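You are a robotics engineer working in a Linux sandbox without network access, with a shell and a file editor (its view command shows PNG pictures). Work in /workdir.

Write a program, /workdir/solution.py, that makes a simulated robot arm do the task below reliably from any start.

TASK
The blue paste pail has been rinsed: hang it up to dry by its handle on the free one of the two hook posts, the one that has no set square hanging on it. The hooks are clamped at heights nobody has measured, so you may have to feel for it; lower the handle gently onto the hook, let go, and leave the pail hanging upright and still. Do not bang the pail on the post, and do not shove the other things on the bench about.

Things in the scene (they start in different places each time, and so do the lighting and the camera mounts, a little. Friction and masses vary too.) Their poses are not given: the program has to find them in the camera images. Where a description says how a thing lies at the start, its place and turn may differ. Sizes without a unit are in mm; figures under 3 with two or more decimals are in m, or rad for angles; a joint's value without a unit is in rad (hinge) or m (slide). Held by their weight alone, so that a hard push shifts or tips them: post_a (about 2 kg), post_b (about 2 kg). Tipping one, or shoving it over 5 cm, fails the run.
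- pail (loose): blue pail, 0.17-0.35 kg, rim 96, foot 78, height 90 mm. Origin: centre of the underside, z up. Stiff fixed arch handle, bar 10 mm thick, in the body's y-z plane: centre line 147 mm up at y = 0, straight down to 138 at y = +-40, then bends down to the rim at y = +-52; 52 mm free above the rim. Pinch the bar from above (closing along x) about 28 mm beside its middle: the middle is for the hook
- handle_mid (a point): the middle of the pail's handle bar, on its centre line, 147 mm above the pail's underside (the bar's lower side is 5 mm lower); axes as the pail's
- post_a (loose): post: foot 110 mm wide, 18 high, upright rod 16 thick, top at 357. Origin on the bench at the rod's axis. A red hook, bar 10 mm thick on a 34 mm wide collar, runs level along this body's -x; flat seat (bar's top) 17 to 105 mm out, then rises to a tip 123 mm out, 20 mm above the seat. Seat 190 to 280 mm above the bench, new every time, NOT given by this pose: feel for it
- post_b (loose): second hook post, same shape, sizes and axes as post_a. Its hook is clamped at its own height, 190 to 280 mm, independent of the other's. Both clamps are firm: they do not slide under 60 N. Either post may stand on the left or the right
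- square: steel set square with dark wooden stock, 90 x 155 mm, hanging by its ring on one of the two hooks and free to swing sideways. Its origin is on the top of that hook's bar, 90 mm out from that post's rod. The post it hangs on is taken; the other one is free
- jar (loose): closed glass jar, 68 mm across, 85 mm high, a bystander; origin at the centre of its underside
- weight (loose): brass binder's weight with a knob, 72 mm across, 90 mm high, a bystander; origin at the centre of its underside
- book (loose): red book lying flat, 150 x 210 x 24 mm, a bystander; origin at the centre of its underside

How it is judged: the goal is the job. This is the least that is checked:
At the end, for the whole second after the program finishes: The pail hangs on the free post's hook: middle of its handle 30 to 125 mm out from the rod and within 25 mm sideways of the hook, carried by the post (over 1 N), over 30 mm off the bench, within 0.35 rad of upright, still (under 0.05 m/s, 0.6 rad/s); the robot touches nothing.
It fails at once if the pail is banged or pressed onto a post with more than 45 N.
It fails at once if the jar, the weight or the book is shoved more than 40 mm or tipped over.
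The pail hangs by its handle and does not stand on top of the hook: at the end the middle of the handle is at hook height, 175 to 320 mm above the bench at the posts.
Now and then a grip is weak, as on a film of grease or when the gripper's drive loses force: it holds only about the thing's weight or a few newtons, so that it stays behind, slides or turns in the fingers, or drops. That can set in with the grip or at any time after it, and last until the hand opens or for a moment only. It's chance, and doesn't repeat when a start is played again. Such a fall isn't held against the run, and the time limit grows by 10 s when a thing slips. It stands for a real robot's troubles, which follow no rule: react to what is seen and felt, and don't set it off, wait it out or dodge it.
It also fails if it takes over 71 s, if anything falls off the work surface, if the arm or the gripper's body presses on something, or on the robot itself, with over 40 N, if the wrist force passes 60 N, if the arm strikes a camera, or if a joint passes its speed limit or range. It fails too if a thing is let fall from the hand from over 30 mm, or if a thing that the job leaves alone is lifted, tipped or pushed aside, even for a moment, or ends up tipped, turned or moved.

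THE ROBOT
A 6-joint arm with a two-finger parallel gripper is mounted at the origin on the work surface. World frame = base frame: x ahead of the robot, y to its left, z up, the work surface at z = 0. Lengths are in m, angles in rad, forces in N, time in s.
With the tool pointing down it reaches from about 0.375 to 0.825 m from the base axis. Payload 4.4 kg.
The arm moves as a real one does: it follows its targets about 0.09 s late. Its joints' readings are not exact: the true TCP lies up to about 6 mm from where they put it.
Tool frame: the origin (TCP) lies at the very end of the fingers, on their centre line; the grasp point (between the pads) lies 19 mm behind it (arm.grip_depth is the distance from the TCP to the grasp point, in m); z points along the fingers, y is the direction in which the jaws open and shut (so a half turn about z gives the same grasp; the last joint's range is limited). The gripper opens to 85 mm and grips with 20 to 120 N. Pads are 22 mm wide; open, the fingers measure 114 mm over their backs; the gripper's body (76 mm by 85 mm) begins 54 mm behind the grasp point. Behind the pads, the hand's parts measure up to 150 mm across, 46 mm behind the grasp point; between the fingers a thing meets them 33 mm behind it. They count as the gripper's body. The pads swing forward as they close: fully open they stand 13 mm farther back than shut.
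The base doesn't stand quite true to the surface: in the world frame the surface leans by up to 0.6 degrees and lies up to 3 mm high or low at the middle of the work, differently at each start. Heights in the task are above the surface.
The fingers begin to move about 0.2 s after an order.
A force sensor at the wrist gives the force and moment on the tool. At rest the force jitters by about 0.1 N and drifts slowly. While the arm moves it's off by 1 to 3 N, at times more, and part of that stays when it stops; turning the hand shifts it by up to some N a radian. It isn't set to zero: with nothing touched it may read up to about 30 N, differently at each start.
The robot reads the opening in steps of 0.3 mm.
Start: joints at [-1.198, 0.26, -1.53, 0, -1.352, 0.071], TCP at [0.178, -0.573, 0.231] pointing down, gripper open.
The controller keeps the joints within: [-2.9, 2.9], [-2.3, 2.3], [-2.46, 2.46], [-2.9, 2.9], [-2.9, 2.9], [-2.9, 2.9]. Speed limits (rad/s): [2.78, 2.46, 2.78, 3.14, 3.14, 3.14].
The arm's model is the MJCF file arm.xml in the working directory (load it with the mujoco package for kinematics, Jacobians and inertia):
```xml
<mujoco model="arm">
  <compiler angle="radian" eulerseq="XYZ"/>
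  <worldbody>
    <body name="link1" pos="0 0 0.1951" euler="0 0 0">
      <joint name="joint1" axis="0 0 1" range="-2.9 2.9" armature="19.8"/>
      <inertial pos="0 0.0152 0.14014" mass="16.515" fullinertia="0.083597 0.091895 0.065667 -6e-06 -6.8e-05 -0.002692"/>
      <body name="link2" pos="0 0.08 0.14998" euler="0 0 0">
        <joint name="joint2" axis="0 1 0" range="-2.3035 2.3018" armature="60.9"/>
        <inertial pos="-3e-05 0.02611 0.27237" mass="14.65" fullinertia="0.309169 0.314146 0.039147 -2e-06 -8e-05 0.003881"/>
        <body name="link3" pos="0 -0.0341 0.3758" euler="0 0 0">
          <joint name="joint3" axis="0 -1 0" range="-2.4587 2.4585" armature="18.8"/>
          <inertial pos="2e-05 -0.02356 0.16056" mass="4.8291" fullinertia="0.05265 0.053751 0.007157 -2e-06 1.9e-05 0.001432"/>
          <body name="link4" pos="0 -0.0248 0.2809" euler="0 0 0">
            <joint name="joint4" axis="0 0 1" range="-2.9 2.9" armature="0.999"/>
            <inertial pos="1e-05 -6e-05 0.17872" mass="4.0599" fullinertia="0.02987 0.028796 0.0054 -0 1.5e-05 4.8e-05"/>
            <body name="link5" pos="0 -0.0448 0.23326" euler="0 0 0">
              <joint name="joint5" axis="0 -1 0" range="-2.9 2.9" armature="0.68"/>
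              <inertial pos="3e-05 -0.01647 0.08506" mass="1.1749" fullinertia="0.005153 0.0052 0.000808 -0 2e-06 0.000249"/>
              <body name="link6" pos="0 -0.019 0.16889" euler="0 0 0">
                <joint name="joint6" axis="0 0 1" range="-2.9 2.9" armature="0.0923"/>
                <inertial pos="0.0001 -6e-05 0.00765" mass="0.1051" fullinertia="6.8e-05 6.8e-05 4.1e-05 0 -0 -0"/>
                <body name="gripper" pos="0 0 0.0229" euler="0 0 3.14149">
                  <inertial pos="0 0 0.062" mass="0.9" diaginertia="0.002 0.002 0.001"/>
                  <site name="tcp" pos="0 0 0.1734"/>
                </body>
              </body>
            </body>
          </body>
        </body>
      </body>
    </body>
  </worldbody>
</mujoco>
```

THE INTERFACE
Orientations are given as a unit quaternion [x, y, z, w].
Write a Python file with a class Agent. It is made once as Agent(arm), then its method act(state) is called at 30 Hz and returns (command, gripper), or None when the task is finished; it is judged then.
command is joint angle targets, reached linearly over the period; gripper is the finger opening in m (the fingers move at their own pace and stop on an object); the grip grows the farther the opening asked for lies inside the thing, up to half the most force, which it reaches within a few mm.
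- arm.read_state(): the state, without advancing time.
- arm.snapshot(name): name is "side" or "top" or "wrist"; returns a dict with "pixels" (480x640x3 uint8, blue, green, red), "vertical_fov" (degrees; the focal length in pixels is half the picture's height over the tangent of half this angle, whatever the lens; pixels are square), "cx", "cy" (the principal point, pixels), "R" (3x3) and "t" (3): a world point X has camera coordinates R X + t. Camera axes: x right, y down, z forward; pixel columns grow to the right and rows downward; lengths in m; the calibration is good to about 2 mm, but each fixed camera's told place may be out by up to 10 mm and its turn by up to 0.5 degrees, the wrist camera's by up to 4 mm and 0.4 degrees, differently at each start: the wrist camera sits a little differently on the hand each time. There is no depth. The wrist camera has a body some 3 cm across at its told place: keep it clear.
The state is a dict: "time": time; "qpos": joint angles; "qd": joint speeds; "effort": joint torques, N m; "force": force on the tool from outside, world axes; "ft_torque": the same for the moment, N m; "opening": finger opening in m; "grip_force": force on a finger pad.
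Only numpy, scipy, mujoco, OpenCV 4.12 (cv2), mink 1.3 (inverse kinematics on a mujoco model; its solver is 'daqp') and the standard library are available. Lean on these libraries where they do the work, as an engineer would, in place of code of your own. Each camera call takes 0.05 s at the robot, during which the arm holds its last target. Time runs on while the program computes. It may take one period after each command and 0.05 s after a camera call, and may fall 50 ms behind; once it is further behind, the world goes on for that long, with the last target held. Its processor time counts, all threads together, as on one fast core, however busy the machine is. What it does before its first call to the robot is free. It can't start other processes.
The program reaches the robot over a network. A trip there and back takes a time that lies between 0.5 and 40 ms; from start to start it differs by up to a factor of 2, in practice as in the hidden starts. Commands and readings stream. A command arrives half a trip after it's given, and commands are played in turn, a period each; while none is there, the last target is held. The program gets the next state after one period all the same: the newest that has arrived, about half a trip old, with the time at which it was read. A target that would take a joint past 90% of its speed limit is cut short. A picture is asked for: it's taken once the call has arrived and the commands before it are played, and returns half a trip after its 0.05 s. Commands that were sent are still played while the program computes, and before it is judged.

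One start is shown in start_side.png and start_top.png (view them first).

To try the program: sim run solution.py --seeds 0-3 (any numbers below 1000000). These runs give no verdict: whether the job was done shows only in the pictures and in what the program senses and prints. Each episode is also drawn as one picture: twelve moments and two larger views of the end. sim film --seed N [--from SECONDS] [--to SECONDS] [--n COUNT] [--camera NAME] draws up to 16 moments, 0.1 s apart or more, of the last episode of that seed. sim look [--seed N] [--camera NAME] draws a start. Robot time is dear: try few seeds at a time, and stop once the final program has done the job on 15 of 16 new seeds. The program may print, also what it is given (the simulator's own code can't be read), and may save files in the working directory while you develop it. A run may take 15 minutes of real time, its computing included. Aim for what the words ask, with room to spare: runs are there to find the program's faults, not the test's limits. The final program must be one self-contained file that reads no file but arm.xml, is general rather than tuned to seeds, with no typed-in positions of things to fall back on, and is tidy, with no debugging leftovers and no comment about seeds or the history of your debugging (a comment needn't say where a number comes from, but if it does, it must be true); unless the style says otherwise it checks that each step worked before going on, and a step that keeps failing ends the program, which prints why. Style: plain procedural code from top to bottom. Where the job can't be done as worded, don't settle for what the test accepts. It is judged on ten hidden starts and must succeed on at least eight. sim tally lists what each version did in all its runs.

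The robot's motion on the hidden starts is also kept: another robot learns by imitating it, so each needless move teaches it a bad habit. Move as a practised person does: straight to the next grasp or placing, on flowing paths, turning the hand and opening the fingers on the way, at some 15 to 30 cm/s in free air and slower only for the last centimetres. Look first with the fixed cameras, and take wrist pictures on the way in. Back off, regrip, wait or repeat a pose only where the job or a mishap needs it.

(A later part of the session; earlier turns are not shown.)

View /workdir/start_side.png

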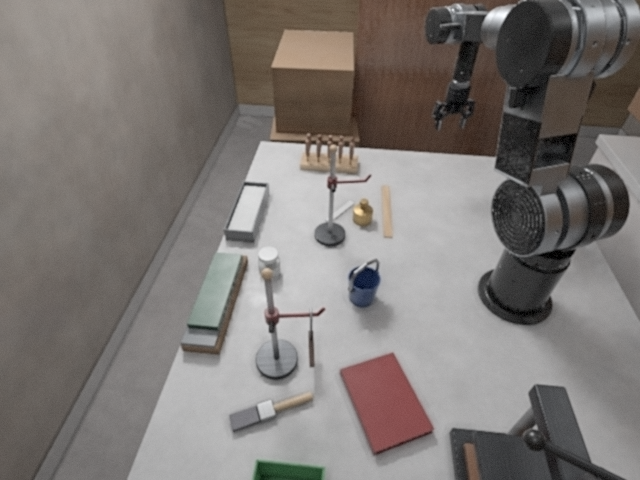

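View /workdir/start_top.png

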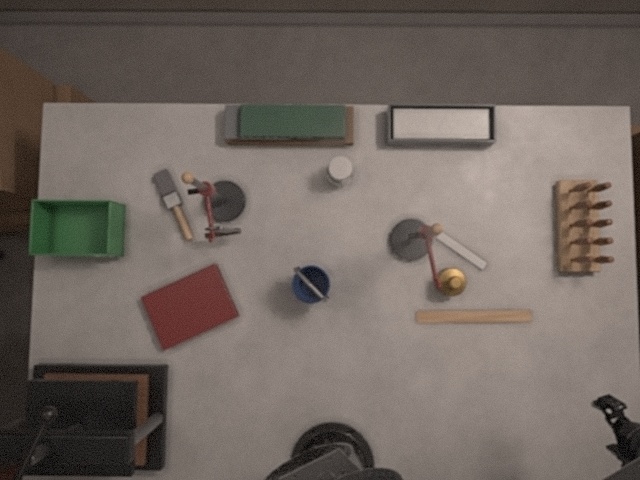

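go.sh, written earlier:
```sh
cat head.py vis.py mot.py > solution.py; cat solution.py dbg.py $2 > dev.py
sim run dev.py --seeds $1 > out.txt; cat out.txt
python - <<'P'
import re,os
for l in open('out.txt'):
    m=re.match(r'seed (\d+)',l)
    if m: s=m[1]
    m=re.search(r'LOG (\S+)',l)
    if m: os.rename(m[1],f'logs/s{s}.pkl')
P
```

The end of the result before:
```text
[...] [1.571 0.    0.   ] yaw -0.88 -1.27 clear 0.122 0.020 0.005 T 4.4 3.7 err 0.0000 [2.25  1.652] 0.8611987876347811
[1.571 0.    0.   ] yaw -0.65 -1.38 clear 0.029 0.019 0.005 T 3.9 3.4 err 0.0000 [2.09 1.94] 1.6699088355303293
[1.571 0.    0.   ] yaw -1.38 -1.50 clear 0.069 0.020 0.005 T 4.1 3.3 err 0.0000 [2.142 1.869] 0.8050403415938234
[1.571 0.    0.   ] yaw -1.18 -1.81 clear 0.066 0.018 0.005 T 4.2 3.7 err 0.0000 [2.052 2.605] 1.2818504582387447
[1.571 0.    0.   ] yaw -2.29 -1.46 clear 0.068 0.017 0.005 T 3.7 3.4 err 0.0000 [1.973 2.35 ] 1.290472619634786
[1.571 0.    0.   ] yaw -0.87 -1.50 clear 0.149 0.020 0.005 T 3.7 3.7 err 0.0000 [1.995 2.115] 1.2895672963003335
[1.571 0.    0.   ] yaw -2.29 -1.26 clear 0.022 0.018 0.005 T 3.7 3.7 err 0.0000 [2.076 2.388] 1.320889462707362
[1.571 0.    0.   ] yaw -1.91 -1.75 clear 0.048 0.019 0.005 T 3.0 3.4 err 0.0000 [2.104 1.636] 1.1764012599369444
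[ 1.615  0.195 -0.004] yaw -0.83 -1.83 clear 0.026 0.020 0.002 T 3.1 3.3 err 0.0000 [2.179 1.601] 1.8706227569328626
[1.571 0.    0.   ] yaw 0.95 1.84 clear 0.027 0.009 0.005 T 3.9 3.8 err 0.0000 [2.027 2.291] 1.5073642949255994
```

```bash
cd /workdir; grep -n "^def \|^class " solution.py | awk -F'[ (]' '{print $2}' | sort | uniq -d; wc -l head.py vis.py mot.py; cat > t6.py <<'E'
from u import *
exec(open('head.py').read()+open('vis.py').read()+open('mot.py').read())
ims=[];M=[]
for i in range(54):
    d=load(i);v=make_view(d['top']);b=blue_spot(in_reach(v,v['blue'],RIM_Z),.025,9);p,m=fit_standing(v,b);M.append(round(m,2))
    if i in(34,35,41,42,29,17,10,46):
      c=project(v,p[:3]+.09*UP).astype(int);im=cv2.resize(d['top']['pixels'],None,fx=5,fy=5,interpolation=cv2.INTER_CUBIC);o=pail_outline(p,v['eye'])
      for q in project(v,o[0][o[2]]): cv2.circle(im,tuple(np.round(q*5+2).astype(int)),2,(0,255,0),-1)
      cv2.circle(im,tuple(np.round(b*5+2).astype(int)),4,(0,0,255),-1)
      ims.append(im[c[1]*5-180:c[1]*5+180,c[0]*5-180:c[0]*5+180])
print(np.array(M));cv2.imwrite('pics/a.png',grid(ims,4))
E
python t6.py
```

View /workdir/pics/a.png

```text
   60 head.py
  388 vis.py
  663 mot.py
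 1111 total
[0.93 0.85 0.92 0.94 0.88 0.96 0.8  0.94 0.88 0.9  0.78 0.89 0.8  0.94
 0.88 0.91 0.89 0.76 0.92 0.93 0.9  0.91 0.87 0.93 0.94 0.91 0.86 0.88
 0.97 0.75 0.86 0.97 0.89 0.93 0.53 0.47 0.86 0.91 0.9  0.88 0.84 0.47
 0.52 0.93 0.81 0.92 0.79 0.88 0.89 0.87 0.88 0.87 0.96 0.9 ]
```

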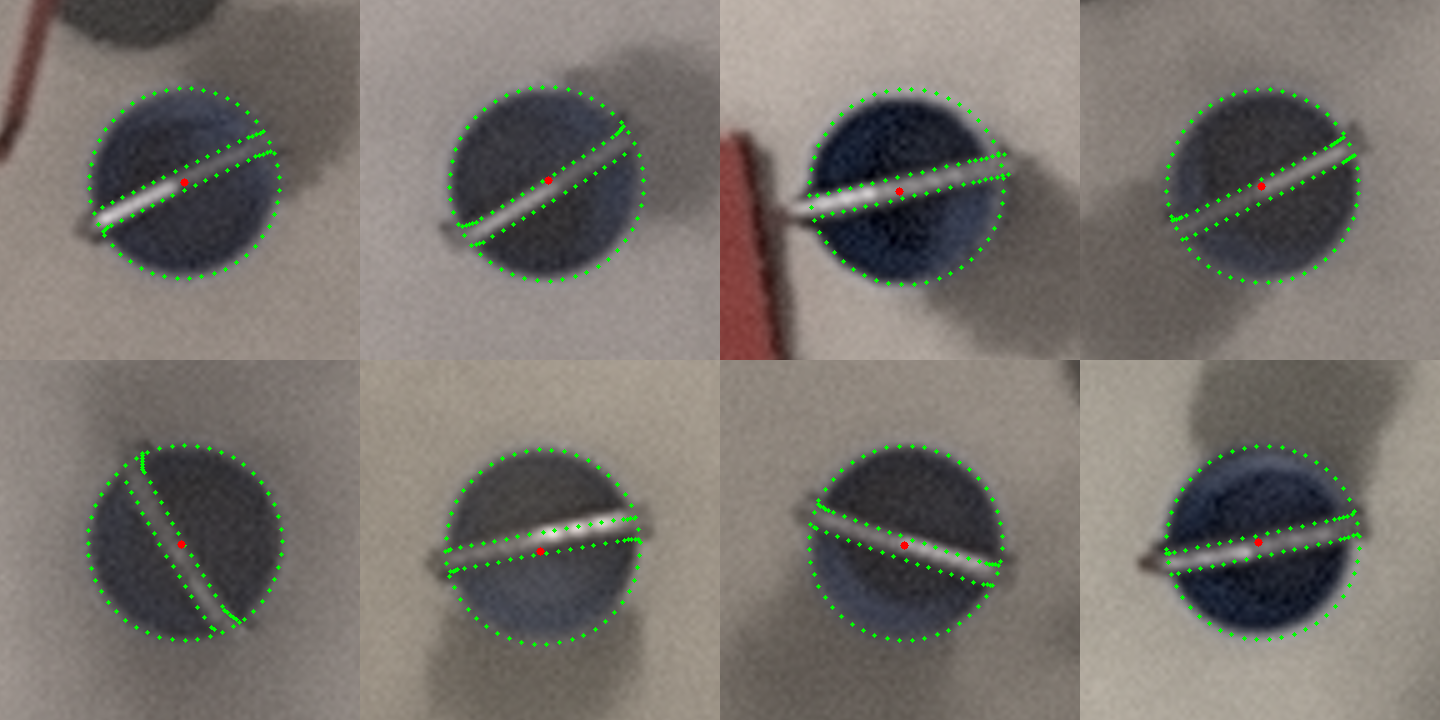

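```bash
cd /workdir; cat > t7.py <<'E'
from u import *
exec(open('head.py').read()+open('vis.py').read()+open('mot.py').read())
np.set_printoptions(precision=3,suppress=True,linewidth=200)
R=[]
for i in range(54):
    d=load(i);v=make_view(d['top']);s=make_view(d['side']);b=blue_spot(in_reach(v,v['blue'],RIM_Z),.025,9);p,m=fit_standing(v,b)
    row=[i]
    for w,z in((v,.08),(s,.05)):
        B=cv2.blur(in_reach(w,w['blue'],z),(19,19));c=project(w,p[:3]+z*UP).astype(int);own=B[c[1]-8:c[1]+8,c[0]-8:c[0]+8].max();cv2.circle(B,tuple(c),45,0,-1);row+=[own,B.max()]
    R.append(row)
R=np.array(R);print(R[np.argsort(R[:,1])][:8]);print(R[np.argsort(R[:,3])][:5]);print(R.max(0))
E
python t7.py
```

```text
[[35.     0.038  0.012  0.204  0.022]
 [34.     0.043  0.01   0.047  0.014]
 [ 6.     0.043  0.011  0.163  0.019]
 [17.     0.051  0.009  0.154  0.022]
 [49.     0.056  0.012  0.074  0.012]
 [41.     0.057  0.02   0.056  0.016]
 [25.     0.059  0.016  0.068  0.017]
 [42.     0.062  0.023  0.158  0.031]]
[[ 8.     0.112  0.025  0.039  0.02 ]
 [39.     0.109  0.019  0.044  0.014]
 [34.     0.043  0.01   0.047  0.014]
 [11.     0.108  0.024  0.048  0.013]
 [41.     0.057  0.02   0.056  0.016]]
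[53.     0.133  0.031  0.236  0.031]
```

```bash
cd /workdir; python - <<'E'
s=open('vis.py').read()
a=s.index('def largest_blob');b=s.index('def in_reach')
s=s[:a]+'''def strongest_blob(measure, threshold, gap):
    """Centroid of the strongest patch above the threshold, bridging `gap` pixels, or None."""
    smooth = cv2.GaussianBlur(measure, (0, 0), 2.5)
    mask = cv2.morphologyEx(np.uint8(smooth > threshold), cv2.MORPH_CLOSE, np.ones((gap, gap), np.uint8))
    count, labels, stats, centroids = cv2.connectedComponentsWithStats(mask)
    if count < 2:
        return None
    best = np.argmax(np.bincount(labels[mask > 0], np.maximum(smooth[mask > 0], 0) ** 3))
    return centroids[best] if stats[best, cv2.CC_STAT_AREA] >= 100 else None


'''+s[b:]
s=s.replace('largest_blob','strongest_blob').replace("max(0.012, 0.3 * np","max(0.008, 0.3 * np")
s=s.replace('''    blob = strongest_blob(cv2.dilate(yellow, np.ones((9, 9), np.uint8)), max(0.02, 0.6 * yellow.max()), 9)''','''    yellow = cv2.dilate(yellow, np.ones((9, 9), np.uint8))
    blob = strongest_blob(yellow, max(0.02, 0.6 * yellow.max()), 9)''')
s=s.replace("    poses = [lying_pose(p[:3], p[3] + veer, p[4], roll + turn) for turn in rolls for veer in (-0.03, 0, 0.03)]","    poses = [lying_pose(p[:3], p[3] + veer, p[4], roll + turn)\n             for turn in rolls for veer in (-0.03, 0, 0.03)]")
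open('vis.py','w').write(s)
s=open('mot.py').read()
s=s.replace('RIM_Z), 0.025, 9)','RIM_Z), 0.012, 9)').replace('view["blue"], 0.05, 35','view["blue"], 0.04, 35')
s=s.replace('''    return best_path(start, goal, options, [(0.06, 0.08), (1, 1), (0.08, 1), (1, 0.01), (0.012, 1), (1, 0.006)],
                     (0.02, 0.14), obstacle_balls(scene), invert(grip))''','''    cuts = [(0.06, 0.08), (1, 1), (0.08, 1), (1, 0.01), (0.012, 1), (1, 0.006)]
    return best_path(start, goal, options, cuts, (0.02, 0.14), obstacle_balls(scene), invert(grip))''')
s=s.replace('''"""Evenly spaced points along a polygon whose corners are cut by curves."""''','''"""Evenly spaced points along a polygon with rounded corners. Each cut says how far before
    and after its corner the curve may reach, as far as the sides allow."""''')
open('mot.py','w').write(s)
E
sed -i 's/,\.025,9)/,.012,9)/' t1.py t6.py; python t6.py; python t1.py 0 54 | grep -c None; bash go.sh 35,53 | grep -v drawn; sim film --seed 53 --from 3 --to 7.5 --n 12 --camera wrist
```

```text
[0.93 0.85 0.92 0.94 0.88 0.96 0.91 0.94 0.88 0.9  0.81 0.89 0.8  0.94
 0.88 0.91 0.89 0.84 0.92 0.9  0.9  0.93 0.87 0.93 0.94 0.96 0.86 0.88
 0.97 0.75 0.88 0.97 0.89 0.93 0.88 0.75 0.9  0.91 0.93 0.88 0.92 0.59
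 0.59 0.93 0.81 0.92 0.79 0.88 0.89 0.91 0.88 0.87 0.96 0.9 ]
0
seed 35: ran (12.05 s, 0.07 s of it while the program computed)
  peaks (forces smoothed over 0.04 s; joint_speed as a share of its limit): {'wrist_N': 6.17, 'joint_speed': 0.59}
  printed:
      0.00 choose_grip [ 0.4882  0.1073  0.     -1.0367] [0. 0.] hook [ 0.6786 -0.189   0.2632  0.2826]
      2.94 fit_outline [ 0.4918  0.1057 -0.0009 -1.0442  0.      0.    ] 1.03
      3.43 fit_outline [ 0.4916  0.1055 -0.0008 -1.0484  0.      0.    ] 0.96
      4.83 fit_about [-0.3 -1.7  0.9] [0.7 0.7 0.2] 0.84
      6.78 fit_about [-0.3 -1.2  0.7] [0.3 0.5 0.2] 0.84
      6.78 fit_outline [ 0.692  -0.1899  0.2628  0.2779] 0.83
      7.24 fit_about [-0.2 -1.3  0.9] [0.3 0.3 0.2] 0.83
      7.24 fit_outline [ 0.6866 -0.1903  0.2692  0.2636] 0.77
      7.97 fit_about [-0.2 -1.2  0.7] [0.3 0.5 0.2] 0.78
      7.97 fit_outline [ 0.6852 -0.1906  0.2692  0.2623] 0.79
      9.30 carry None left 0.005 dz -0.1 [0.2 0.1 4.7]
      10.40 fit_about [ 0.2 -1.3  0.2] [-0.1  1.5 -0.6] 0.81
      10.50 fit_about [ 0.2 -1.2  0.1] [-0.4  1.4 -0.6] 0.81
      10.60 fit_about [ 0.3 -1.2  0.1] [ 0.   1.7 -0.4] 0.84
      10.69 fit_about [ 0.4 -0.7 -0.3] [ 0.3  1.5 -0.3] 0.80
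    The pail hangs on the free hook.
    LOG logs/276321710420.pkl end 10.6917
seed 53: ran (12.12 s, 0.08 s of it while the program computed)
  peaks (forces smoothed over 0.04 s; joint_speed as a share of its limit): {'wrist_N': 10.07, 'joint_speed': 0.5}
  printed:
      0.00 choose_grip [ 0.5509  0.0791  0.     -0.6198] [0. 0.] hook [ 0.5947 -0.181   0.264   0.2712]
      2.96 fit_outline [ 0.5574  0.0882  0.0007 -0.6299  0.      0.    ] 0.98
      3.46 fit_outline [ 0.557   0.0882  0.0012 -0.6319  0.      0.    ] 0.93
      4.86 fit_about [-0.1  0.1  0.9] [-0.6 -0.   0.9] 0.87
      6.49 fit_about [-0.2 -0.1  0.8] [-0.1  0.   0.8] 0.84
      6.49 fit_outline [ 0.5979 -0.1769  0.2648  0.2493] 0.87
      6.92 fit_about [-0.2 -0.2  0.8] [0.1 0.2 0.8] 0.83
      6.92 fit_outline [ 0.5982 -0.1772  0.264   0.2492] 0.87
      7.66 fit_about [-0.3 -0.   0.8] [-0.1 -0.1  0.7] 0.72
      7.66 fit_outline [ 0.5983 -0.1778  0.2618  0.2464] 0.86
      9.06 carry None left 0.004 dz -1.0 [ 0.4 -0.3  5.8]
      10.16 fit_about [ 0.5 -1.1 -1. ] [-0.3  1.  -0. ] 0.80
      10.26 fit_about [ 0.4 -0.9 -1.1] [-0.3  0.4 -0. ] 0.85
      10.36 fit_about [ 0.4 -1.1 -0.9] [-0.1  1.1 -0. ] 0.85
      10.46 fit_about [ 0.4 -1.3 -0.5] [ 0.   2.3 -0.1] 0.76
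      10.56 fit_about [ 0.4 -0.9 -1. ] [0.1 2.4 0.1] 0.82
      10.66 fit_about [ 0.4 -1.2 -0.8] [ 0.1  2.6 -0. ] 0.81
      10.76 fit_about [ 0.5 -1.5 -0.5] [-0.1  2.2 -0.1] 0.81
    The pail hangs on the free hook.
    LOG logs/276863809694.pkl end 10.7583
2 run
picture: /workdir/pics/part_0_53.png
```

View /workdir/pics/part_0_53.png

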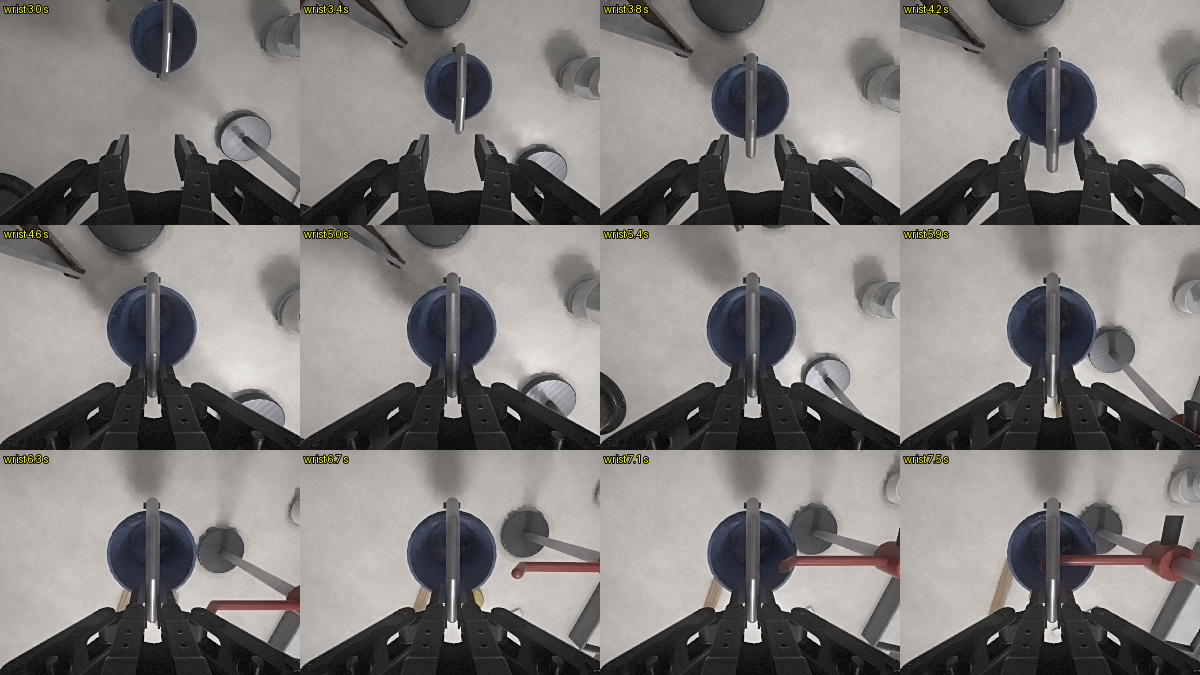

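```bash
cd /workdir; python - <<'E'
s=open('vis.py').read()
s=s.replace('''            pixel = project(view, shape[0])
''','''            pixel = project(view, shape[0])
            found &= in_picture(view, pixel)
''')
open('vis.py','w').write(s)
E
cat head.py vis.py mot.py > solution.py; python t1.py 0 54 | wc -l; grep -n "print\|seed" solution.py; sed -n '1,62p;/the job$/,$p' solution.py | tail -n +20 | head -150; sim run solution.py --seeds 1000-1007
```

```text
54
566:    seed = np.array([bearing, 0.3, -1.7, 0, -1.15, np.clip(bearing - hand[3], -2.7, 2.7)])
567:    joints, error = solve_joints(robot, hand, seed, 7)
1071:            print("Trouble:", trouble)
1088:            print("The pail hangs on the free hook.")
1091:        print("Trouble:", trouble)
1115:            print("Stopped:", failure)
UP = np.array([0.0, 0.0, 1.0])

# Sizes of the things (m).
RIM_R, FOOT_R, RIM_Z, HANDLE_Z, BAR_R = 0.048, 0.039, 0.090, 0.147, 0.005
HANDLE = np.array([[0, -0.052, 0.090], [0, -0.040, 0.138], [0, 0, 0.147],
                   [0, 0.040, 0.138], [0, 0.052, 0.090]])
LYING_HEIGHT, LYING_PITCH = (RIM_R + FOOT_R) / 2, np.arctan2(RIM_Z, RIM_R - FOOT_R)
HANDLE_POINTS = 56   # how many of the points of the pail's outline lie on the handle
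COLLAR_R, SEAT_END, TIP_OUT, TIP_RISE, POST_TOP = 0.017, 0.105, 0.123, 0.020, 0.357
SQUARE_OUT = 0.090
WEIGHT_R, WEIGHT_TOP = 0.036, 0.090

# The hand's frame has its origin at the TCP, z toward the wrist and x toward the camera.
HAND_TO_TOOL = np.diag([1.0, -1.0, -1.0])
HAND_BOXES = np.array([            # centre and half sizes, fingers half open
    [0.000, 0, 0.022, 0.014, 0.038, 0.022],    # fingers
    [0.000, 0, 0.074, 0.020, 0.068, 0.028],    # finger linkage
    [0.000, 0, 0.125, 0.038, 0.043, 0.052],    # body
    [0.065, 0, 0.145, 0.030, 0.020, 0.022],    # camera
    [0.000, 0, 0.290, 0.050, 0.050, 0.115]])   # wrist
FOREARM_ROOM = 0.12                # from the forearm's axis, for the wrist's housing
JOINT_SPEEDS = np.array([2.78, 2.46, 2.78, 3.14, 3.14, 3.14])

# How the job is done (m, m/s, N).
PINCH = np.array([0, -0.028, 0.1407])   # where the pads take the bar, in the pail's frame
PINCH_DEPTH = 0.016                     # from the finger ends to the bar's centre line
OPEN, LOOSE, SHUT = 0.042, 0.030, 0.0   # finger openings: to take, to let go, to hold
FIRM = 15                               # pad force of a sound grip
THREAD_LIFT = 0.031                     # bar over seat: equal room at the hook's tip and the rim
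HANG_OUT = 0.090                        # from the rod to where the handle is hung
OVERRUN = 0.007                         # how far to feel below where a support is expected
PAST_TIP = 0.045                        # way left to go once the handle is over the seat
MARGIN = 0.025                          # room that paths try to keep
LOOKOUT_Z = POST_TOP + 0.025
FREE_SPEED, FEEL_SPEED, TURN_SPEED, ACCELERATION = 0.28, 0.012, 1.5, 0.6
ATTEMPTS = 5


class Failure(Exception):
    """A step that cannot be made to work."""


# ---------------------------------------------------------------- geometry
# ---------------------------------------------------------------- the job

def survey(robot):
    """Find everything with the fixed cameras, and note where the wrist camera sits."""
    top, side = (make_view(robot.arm.snapshot(name)) for name in ("top", "side"))
    wrist = robot.arm.snapshot("wrist")
    robot.camera_axes = wrist["R"] @ axes_of(robot.hand)
    robot.camera_place = (-wrist["R"].T @ wrist["t"] - robot.hand[:3]) @ axes_of(robot.hand)
    blob = blue_spot(in_reach(top, top["blue"], RIM_Z), 0.012, 9)
    if blob is None:
        raise Failure("the pail is not to be seen")
    pail, _ = fit_standing(top, blob)
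    align_side_view(side, pail)
    hooks = find_hooks(top, side)
    evidence = [square_evidence([top, side], hook) for hook in hooks]
    if max(evidence) < 1.5 * min(evidence) + 0.1:
        raise Failure("cannot tell which hook holds the square")
    return SimpleNamespace(pail=pail, home=pail, hook=hooks[np.argmin(evidence)],
                           taken=hooks[np.argmax(evidence)], weight=find_weight(top))


def take_handle(robot, scene, pail, grip):
    """Reach for the handle, looking at it on the way, and pinch it. True if it is held."""
    course = new_course(plan_reach(robot, scene, unwound(compose(pail, grip))),
                        [(0.015, 0.08), (0.06, 0.15), (0.16, FREE_SPEED)])
    robot.fingers, looks, views = OPEN, [0.12, 0.045], []
    while not course.done:
        if looks and course.left <= looks[0]:
            looks.pop(0)
            views.append(wrist_view(robot))
            if lean_of(pail) < 0.5:
                fit, match = fit_outline(views, "blue", pail_outline, pail,
                                         [0.015, 0.015, 0.005, 0.2, 0, 0], (30, 16, 8, 4))
            else:
                fit, match = fit_lying(views, pail, np.linspace(-0.36, 0.36, 13))
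            if match > 0.5:
                pail = scene.pail = fit
                course.aim = compose(pail, grip)
            elif not looks:
                yield from stop_here(robot)
                return False
        if course.left < 0.003:
            robot.fingers = SHUT
        yield from advance(robot, course)
        if robot.fingers == OPEN and np.linalg.norm(force_change(robot)) > 10:
            yield from stop_here(robot)
            return False
    return (yield from close_fingers(robot))


def measure_slip(view, grip):
    """How the pail has moved about the pinched point, its pose in the hand, and the match."""
    pivot = backed_off(view["hand"], PINCH_DEPTH)
    slip, pail, match = fit_about(view, compose(view["hand"], invert(grip)), pivot,
                                  [0.002, 0.005, 0.008, 0.05, 0.1, 0.2])
    return slip, compose(invert(view["hand"]), pail), match


def seat_aim(scene, grip, flip, held, upright):
    """The hand's pose that brings the handle's middle onto the seat. A pail that has turned in
    the fingers is either turned `upright` again or left as it hangs."""
    pail = hanging(scene.hook, flip, HANG_OUT, -OVERRUN)
    hand = compose(pail, invert(held) if upright else grip)
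    return shifted(hand, to_world(pail, HANDLE[2]) - to_world(compose(hand, held), HANDLE[2]))


def carry_to_hook(robot, scene, grip, flip):
    """Lift the pail, thread its handle over the hook's tip and lower it until the hook bears.
    Returns what went wrong, or None, and the course that was followed."""
    course = new_course(plan_carry(robot, scene, grip, flip),
                        [(OVERRUN + 0.003, FEEL_SPEED), (0.018, 0.03), (0.04, 0.07), (0.14, 0.12),
                         (0.22, FREE_SPEED)])
    hook_looks, views, held, pace = [0.13, 0.09, 0.036], [], invert(grip), 1.0
    grip_look, squeeze = course.length - 0.04, robot.state["grip_force"]
    while not course.done:
        gone = course.length - course.left
        # A jump in the pad force betrays a slip: look once it has run its course.
        if gone > 0.005 and abs(robot.state["grip_force"] - squeeze) > 4 and grip_look < 0:
            grip_look = course.lefts[min(int(course.index) + 6, len(course.lefts) - 1)]
        squeeze = robot.state["grip_force"]
        hook_due = bool(hook_looks) and course.left <= hook_looks[0]
        if hook_due or course.left <= grip_look:
            grip_look = -1
            view = wrist_view(robot)
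            slip, seen, match = measure_slip(view, grip)
            # Just off the bench a fresh grip costs little; later a small slip is allowed for.
            sound = (abs(slip[5]) < 0.1 and squeeze > FIRM) if gone < 0.06 else abs(slip[5]) < 0.4
            if match > 0.45 and sound and slip[2] > -0.008:
                held = seen
            elif course.left > PAST_TIP:
                yield from brake(robot, course)
                return "the pail slipped in the fingers", course
            else:
                pace = 0.4
            if hook_due:
                hook_looks.pop(0)
                views.append(view)
                hook, match = fit_outline(views[-2:], "red", hook_outline, scene.hook,
                                          [0.01, 0.01, 0.002 if len(views) == 1 else 0.005, 0.1],
                                          (40, 20, 10, 4) if hook_looks else (16, 8, 3))
                if match > 0.35:
                    scene.hook = hook
                elif len(views) == 2:
                    yield from brake(robot, course)
                    return "the hook is not where it was seen", course
            course.aim = seat_aim(scene, grip, flip, held, upright=course.left <= PAST_TIP)
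        if not holding(robot):
seed 1000: ran (10.54 s, 0.08 s of it while the program computed)
  peaks (forces smoothed over 0.04 s; joint_speed as a share of its limit): {'wrist_N': 3.21, 'joint_speed': 0.34}
  printed:
    The pail hangs on the free hook.
seed 1001: ran (11.34 s, 0.08 s of it while the program computed)
  peaks (forces smoothed over 0.04 s; joint_speed as a share of its limit): {'wrist_N': 12.05, 'joint_speed': 0.31}
  printed:
    The pail hangs on the free hook.
seed 1002: ran (12.69 s, 0.08 s of it while the program computed)
  peaks (forces smoothed over 0.04 s; joint_speed as a share of its limit): {'wrist_N': 8.71, 'joint_speed': 0.31}
  printed:
    The pail hangs on the free hook.
seed 1003: ran (11.21 s, 0.1 s of it while the program computed)
  peaks (forces smoothed over 0.04 s; joint_speed as a share of its limit): {'wrist_N': 7.97, 'joint_speed': 0.31}
  printed:
    The pail hangs on the free hook.
seed 1004: ran (11.29 s, 0.08 s of it while the program computed)
  peaks (forces smoothed over 0.04 s; joint_speed as a share of its limit): {'wrist_N': 3.85, 'joint_speed': 0.44}
  printed:
    The pail hangs on the free hook.
seed 1005: ran (12.5 s, 0.08 s of it while the program computed)
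  peaks (forces smoothed over 0.04 s; joint_speed as a share of its limit): {'wrist_N': 7.84, 'joint_speed': 0.34}
  printed:
    The pail hangs on the free hook.
seed 1006: ran (12.51 s, 0.09 s of it while the program computed)
  peaks (forces smoothed over 0.04 s; joint_speed as a share of its limit): {'wrist_N': 8.81, 'joint_speed': 0.26}
  printed:
    The pail hangs on the free hook.
seed 1007: ran (12.3 s, 0.08 s of it while the program computed)
  peaks (forces smoothed over 0.04 s; joint_speed as a share of its limit): {'wrist_N': 5.24, 'joint_speed': 0.33}
  printed:
    The pail hangs on the free hook.
seed 1000 drawn, picture: /workdir/pics/film_106_1000.png
seed 1001 drawn, picture: /workdir/pics/film_106_1001.png
seed 1002 drawn, picture: /workdir/pics/film_106_1002.png
seed 1003 drawn, picture: /workdir/pics/film_106_1003.png
seed 1004 drawn, picture: /workdir/pics/film_106_1004.png
seed 1005 drawn, picture: /workdir/pics/film_106_1005.png
seed 1006 drawn, picture: /workdir/pics/film_106_1006.png
seed 1007 drawn, picture: /workdir/pics/film_106_1007.png
8 run
```

```bash
cd /workdir; sim run solution.py --seeds 1008-1015 | grep -v "drawn\|printed"; python - <<'E'
from u import *
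import glob
for k in (0,1):
    ims=[]
    for s in range(1000+8*k,1008+8*k):
        im=cv2.imread(glob.glob(f'pics/film_*_{s}.png')[0])
        r=np.hstack([cv2.resize(im[:225,:300],(400,300)),cv2.resize(im[450:675,900:],(400,300)),cv2.resize(im[675:,:600],(400,300),interpolation=cv2.INTER_AREA)])
        r=np.hstack([r[:,60:330],r[:,460:730],r[:,800:]]);cv2.putText(r,str(s),(5,290),0,.8,(0,255,0),2);ims.append(r)
    cv2.imwrite(f'pics/end{k}.png',grid(ims,2))
E
```

View /workdir/pics/end0.png

View /workdir/pics/end1.png

```text
seed 1008: ran (11.65 s, 0.07 s of it while the program computed)
  peaks (forces smoothed over 0.04 s; joint_speed as a share of its limit): {'wrist_N': 9.9, 'joint_speed': 0.25}
    The pail hangs on the free hook.
seed 1009: ran (13.32 s, 0.08 s of it while the program computed)
  peaks (forces smoothed over 0.04 s; joint_speed as a share of its limit): {'wrist_N': 6.25, 'joint_speed': 0.31}
    The pail hangs on the free hook.
seed 1010: ran (10.2 s, 0.07 s of it while the program computed)
  peaks (forces smoothed over 0.04 s; joint_speed as a share of its limit): {'wrist_N': 7.64, 'joint_speed': 0.3}
    The pail hangs on the free hook.
seed 1011: ran (12.75 s, 0.08 s of it while the program computed)
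  peaks (forces smoothed over 0.04 s; joint_speed as a share of its limit): {'wrist_N': 7.07, 'joint_speed': 0.4}
    The pail hangs on the free hook.
seed 1012: ran (10.92 s, 0.07 s of it while the program computed)
  peaks (forces smoothed over 0.04 s; joint_speed as a share of its limit): {'wrist_N': 4.88, 'joint_speed': 0.51}
    The pail hangs on the free hook.
seed 1013: ran (12.01 s, 0.09 s of it while the program computed)
  peaks (forces smoothed over 0.04 s; joint_speed as a share of its limit): {'wrist_N': 6.75, 'joint_speed': 0.36}
    The pail hangs on the free hook.
seed 1014: ran (12.59 s, 0.08 s of it while the program computed)
  peaks (forces smoothed over 0.04 s; joint_speed as a share of its limit): {'wrist_N': 9.74, 'joint_speed': 0.26}
    The pail hangs on the free hook.
seed 1015: ran (12.73 s, 0.09 s of it while the program computed)
  peaks (forces smoothed over 0.04 s; joint_speed as a share of its limit): {'wrist_N': 6.45, 'joint_speed': 0.32}
    The pail hangs on the free hook.
8 run
```

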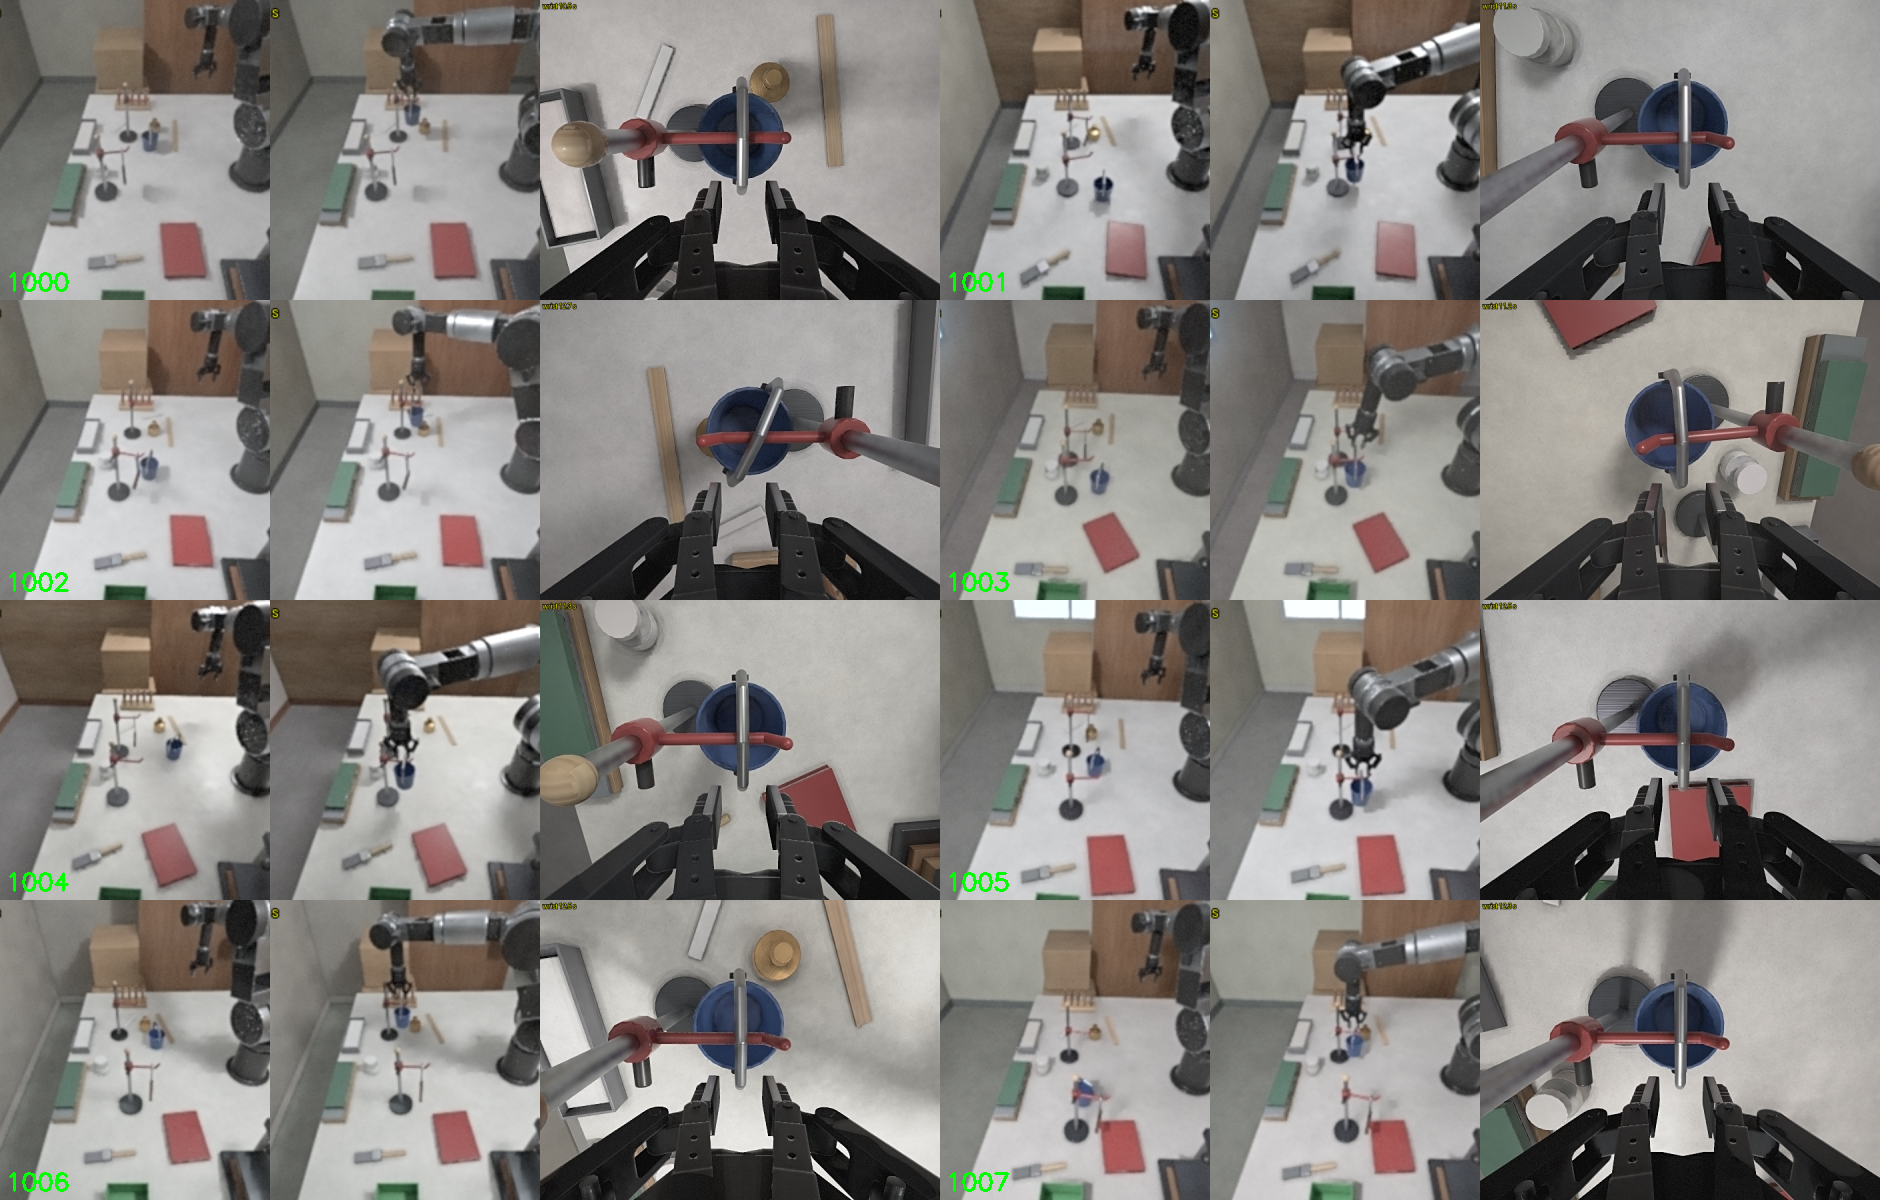

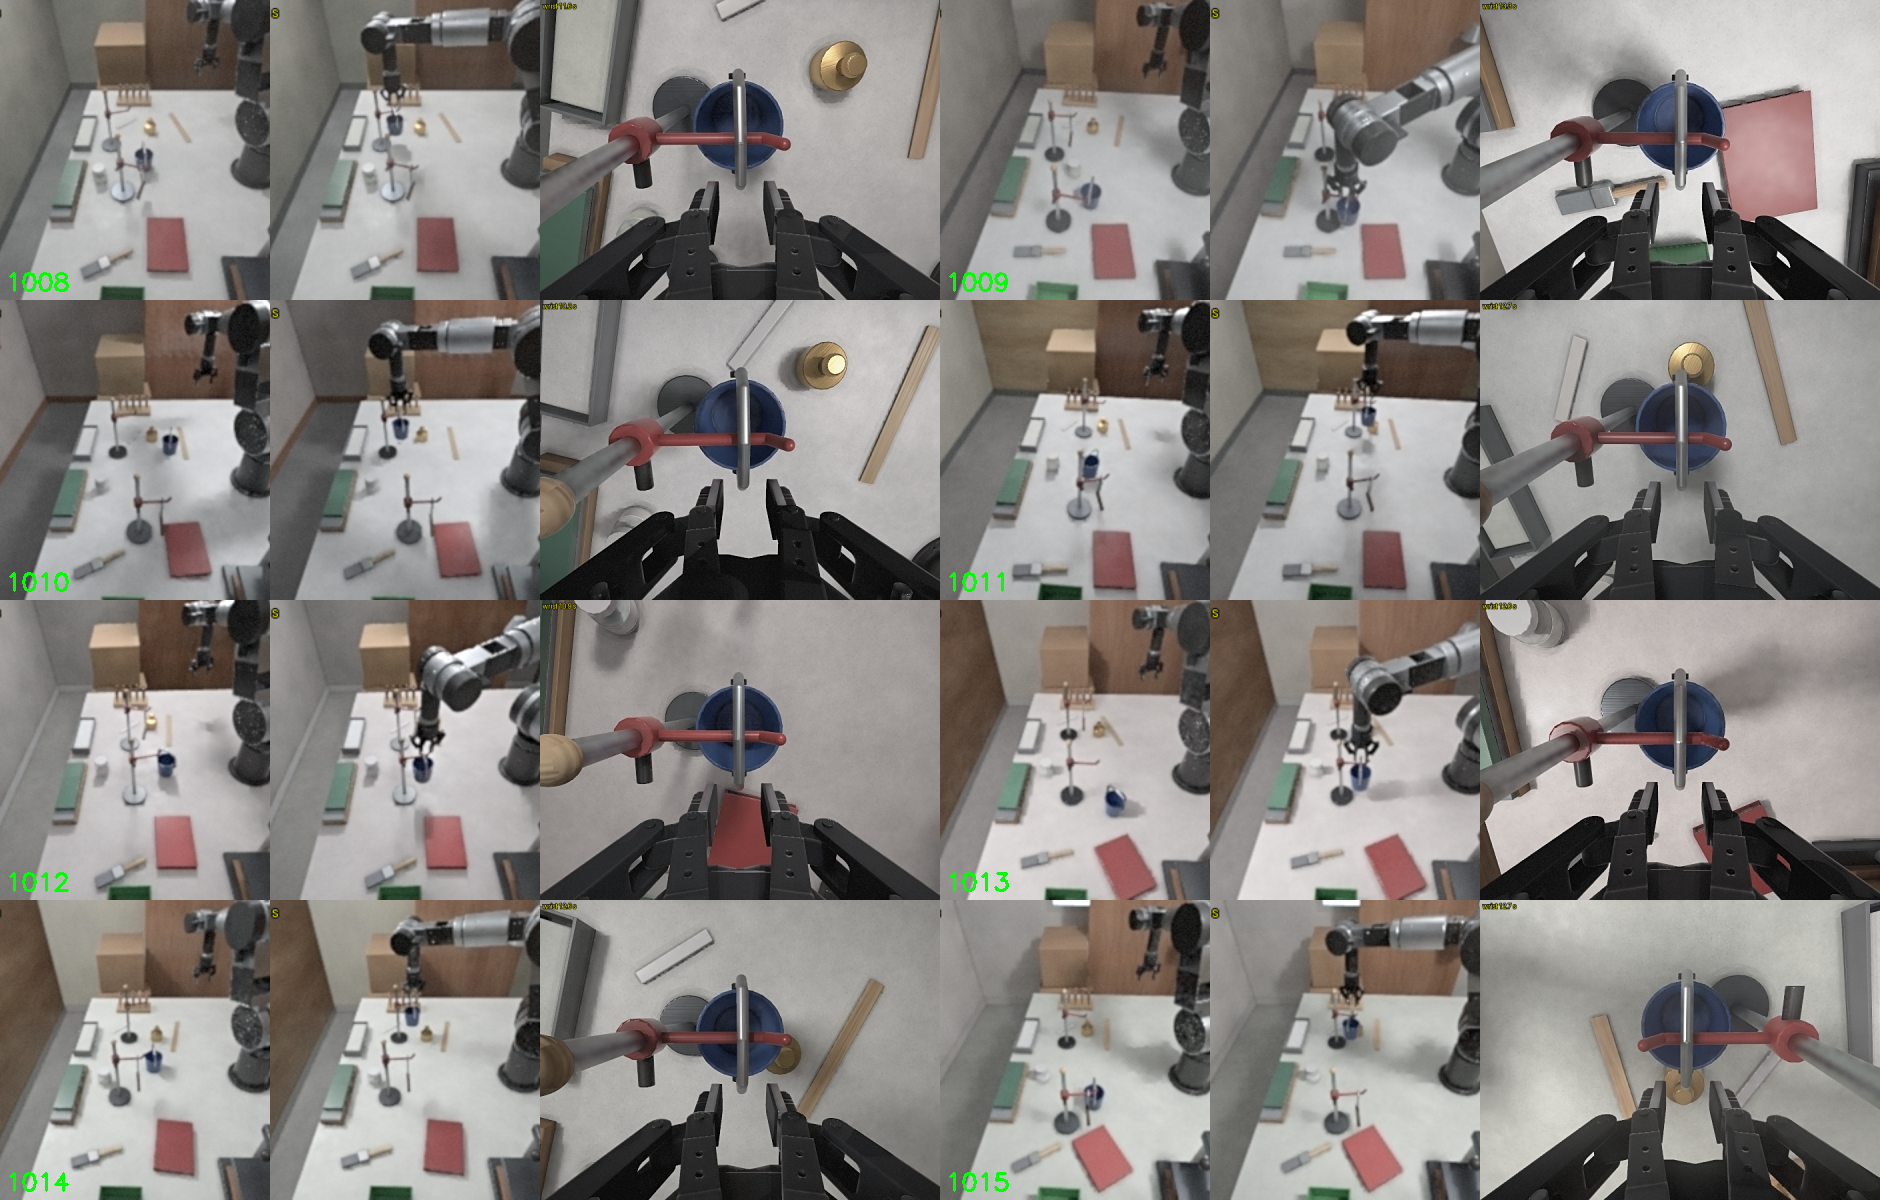

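```bash
cd /workdir; sim film --seed 1002 --from 6.6 --to 12.6 --n 16 --camera wrist
```

View /workdir/pics/film_106_1002.png

```text
picture: /workdir/pics/part_1_1002.png
```

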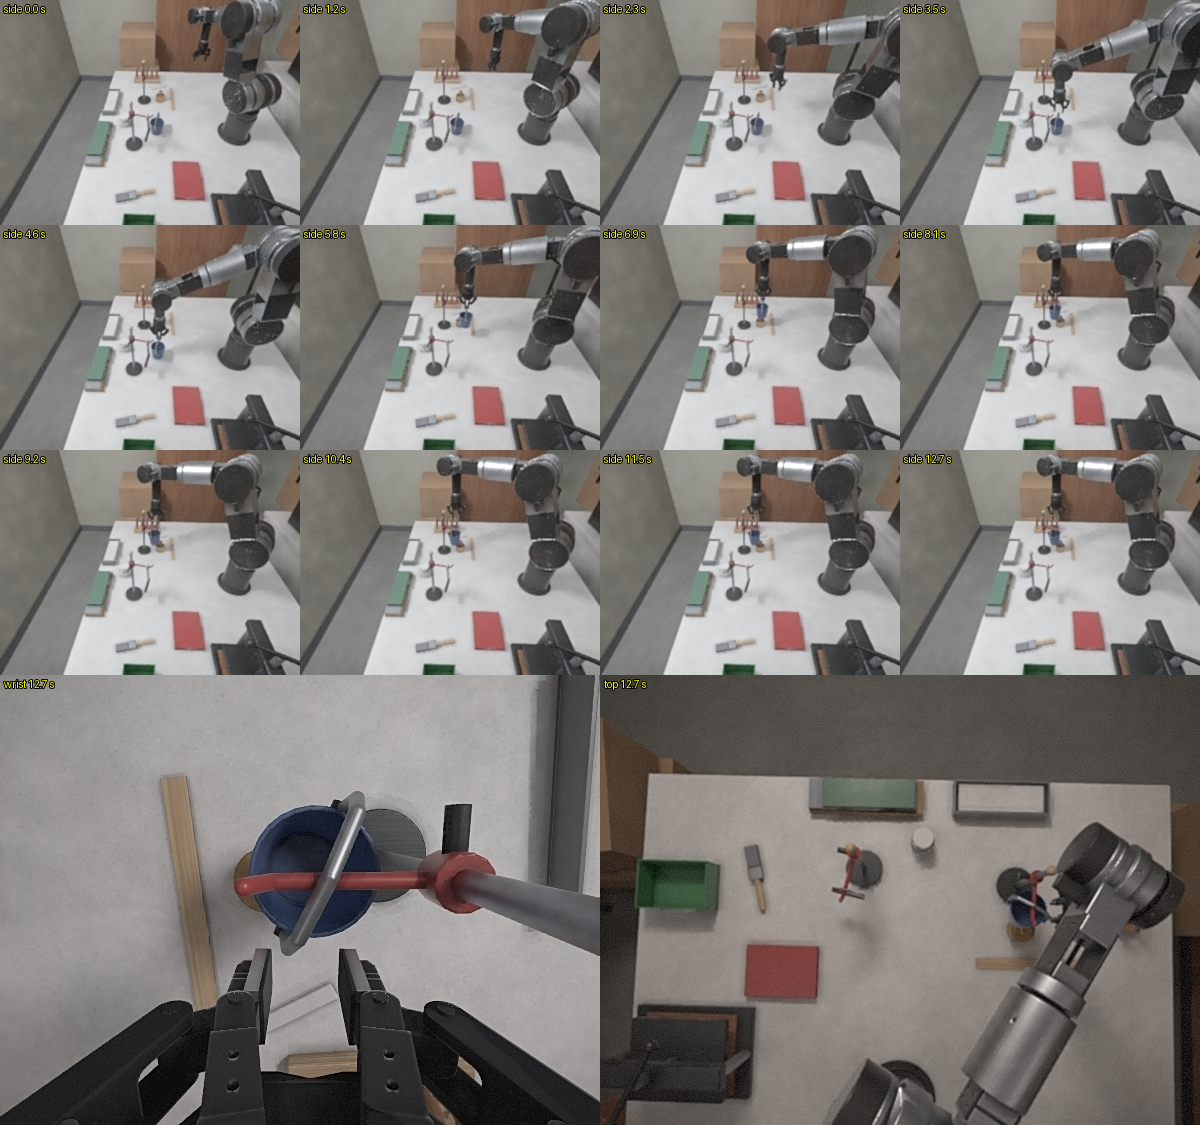

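View /workdir/pics/part_1_1002.png

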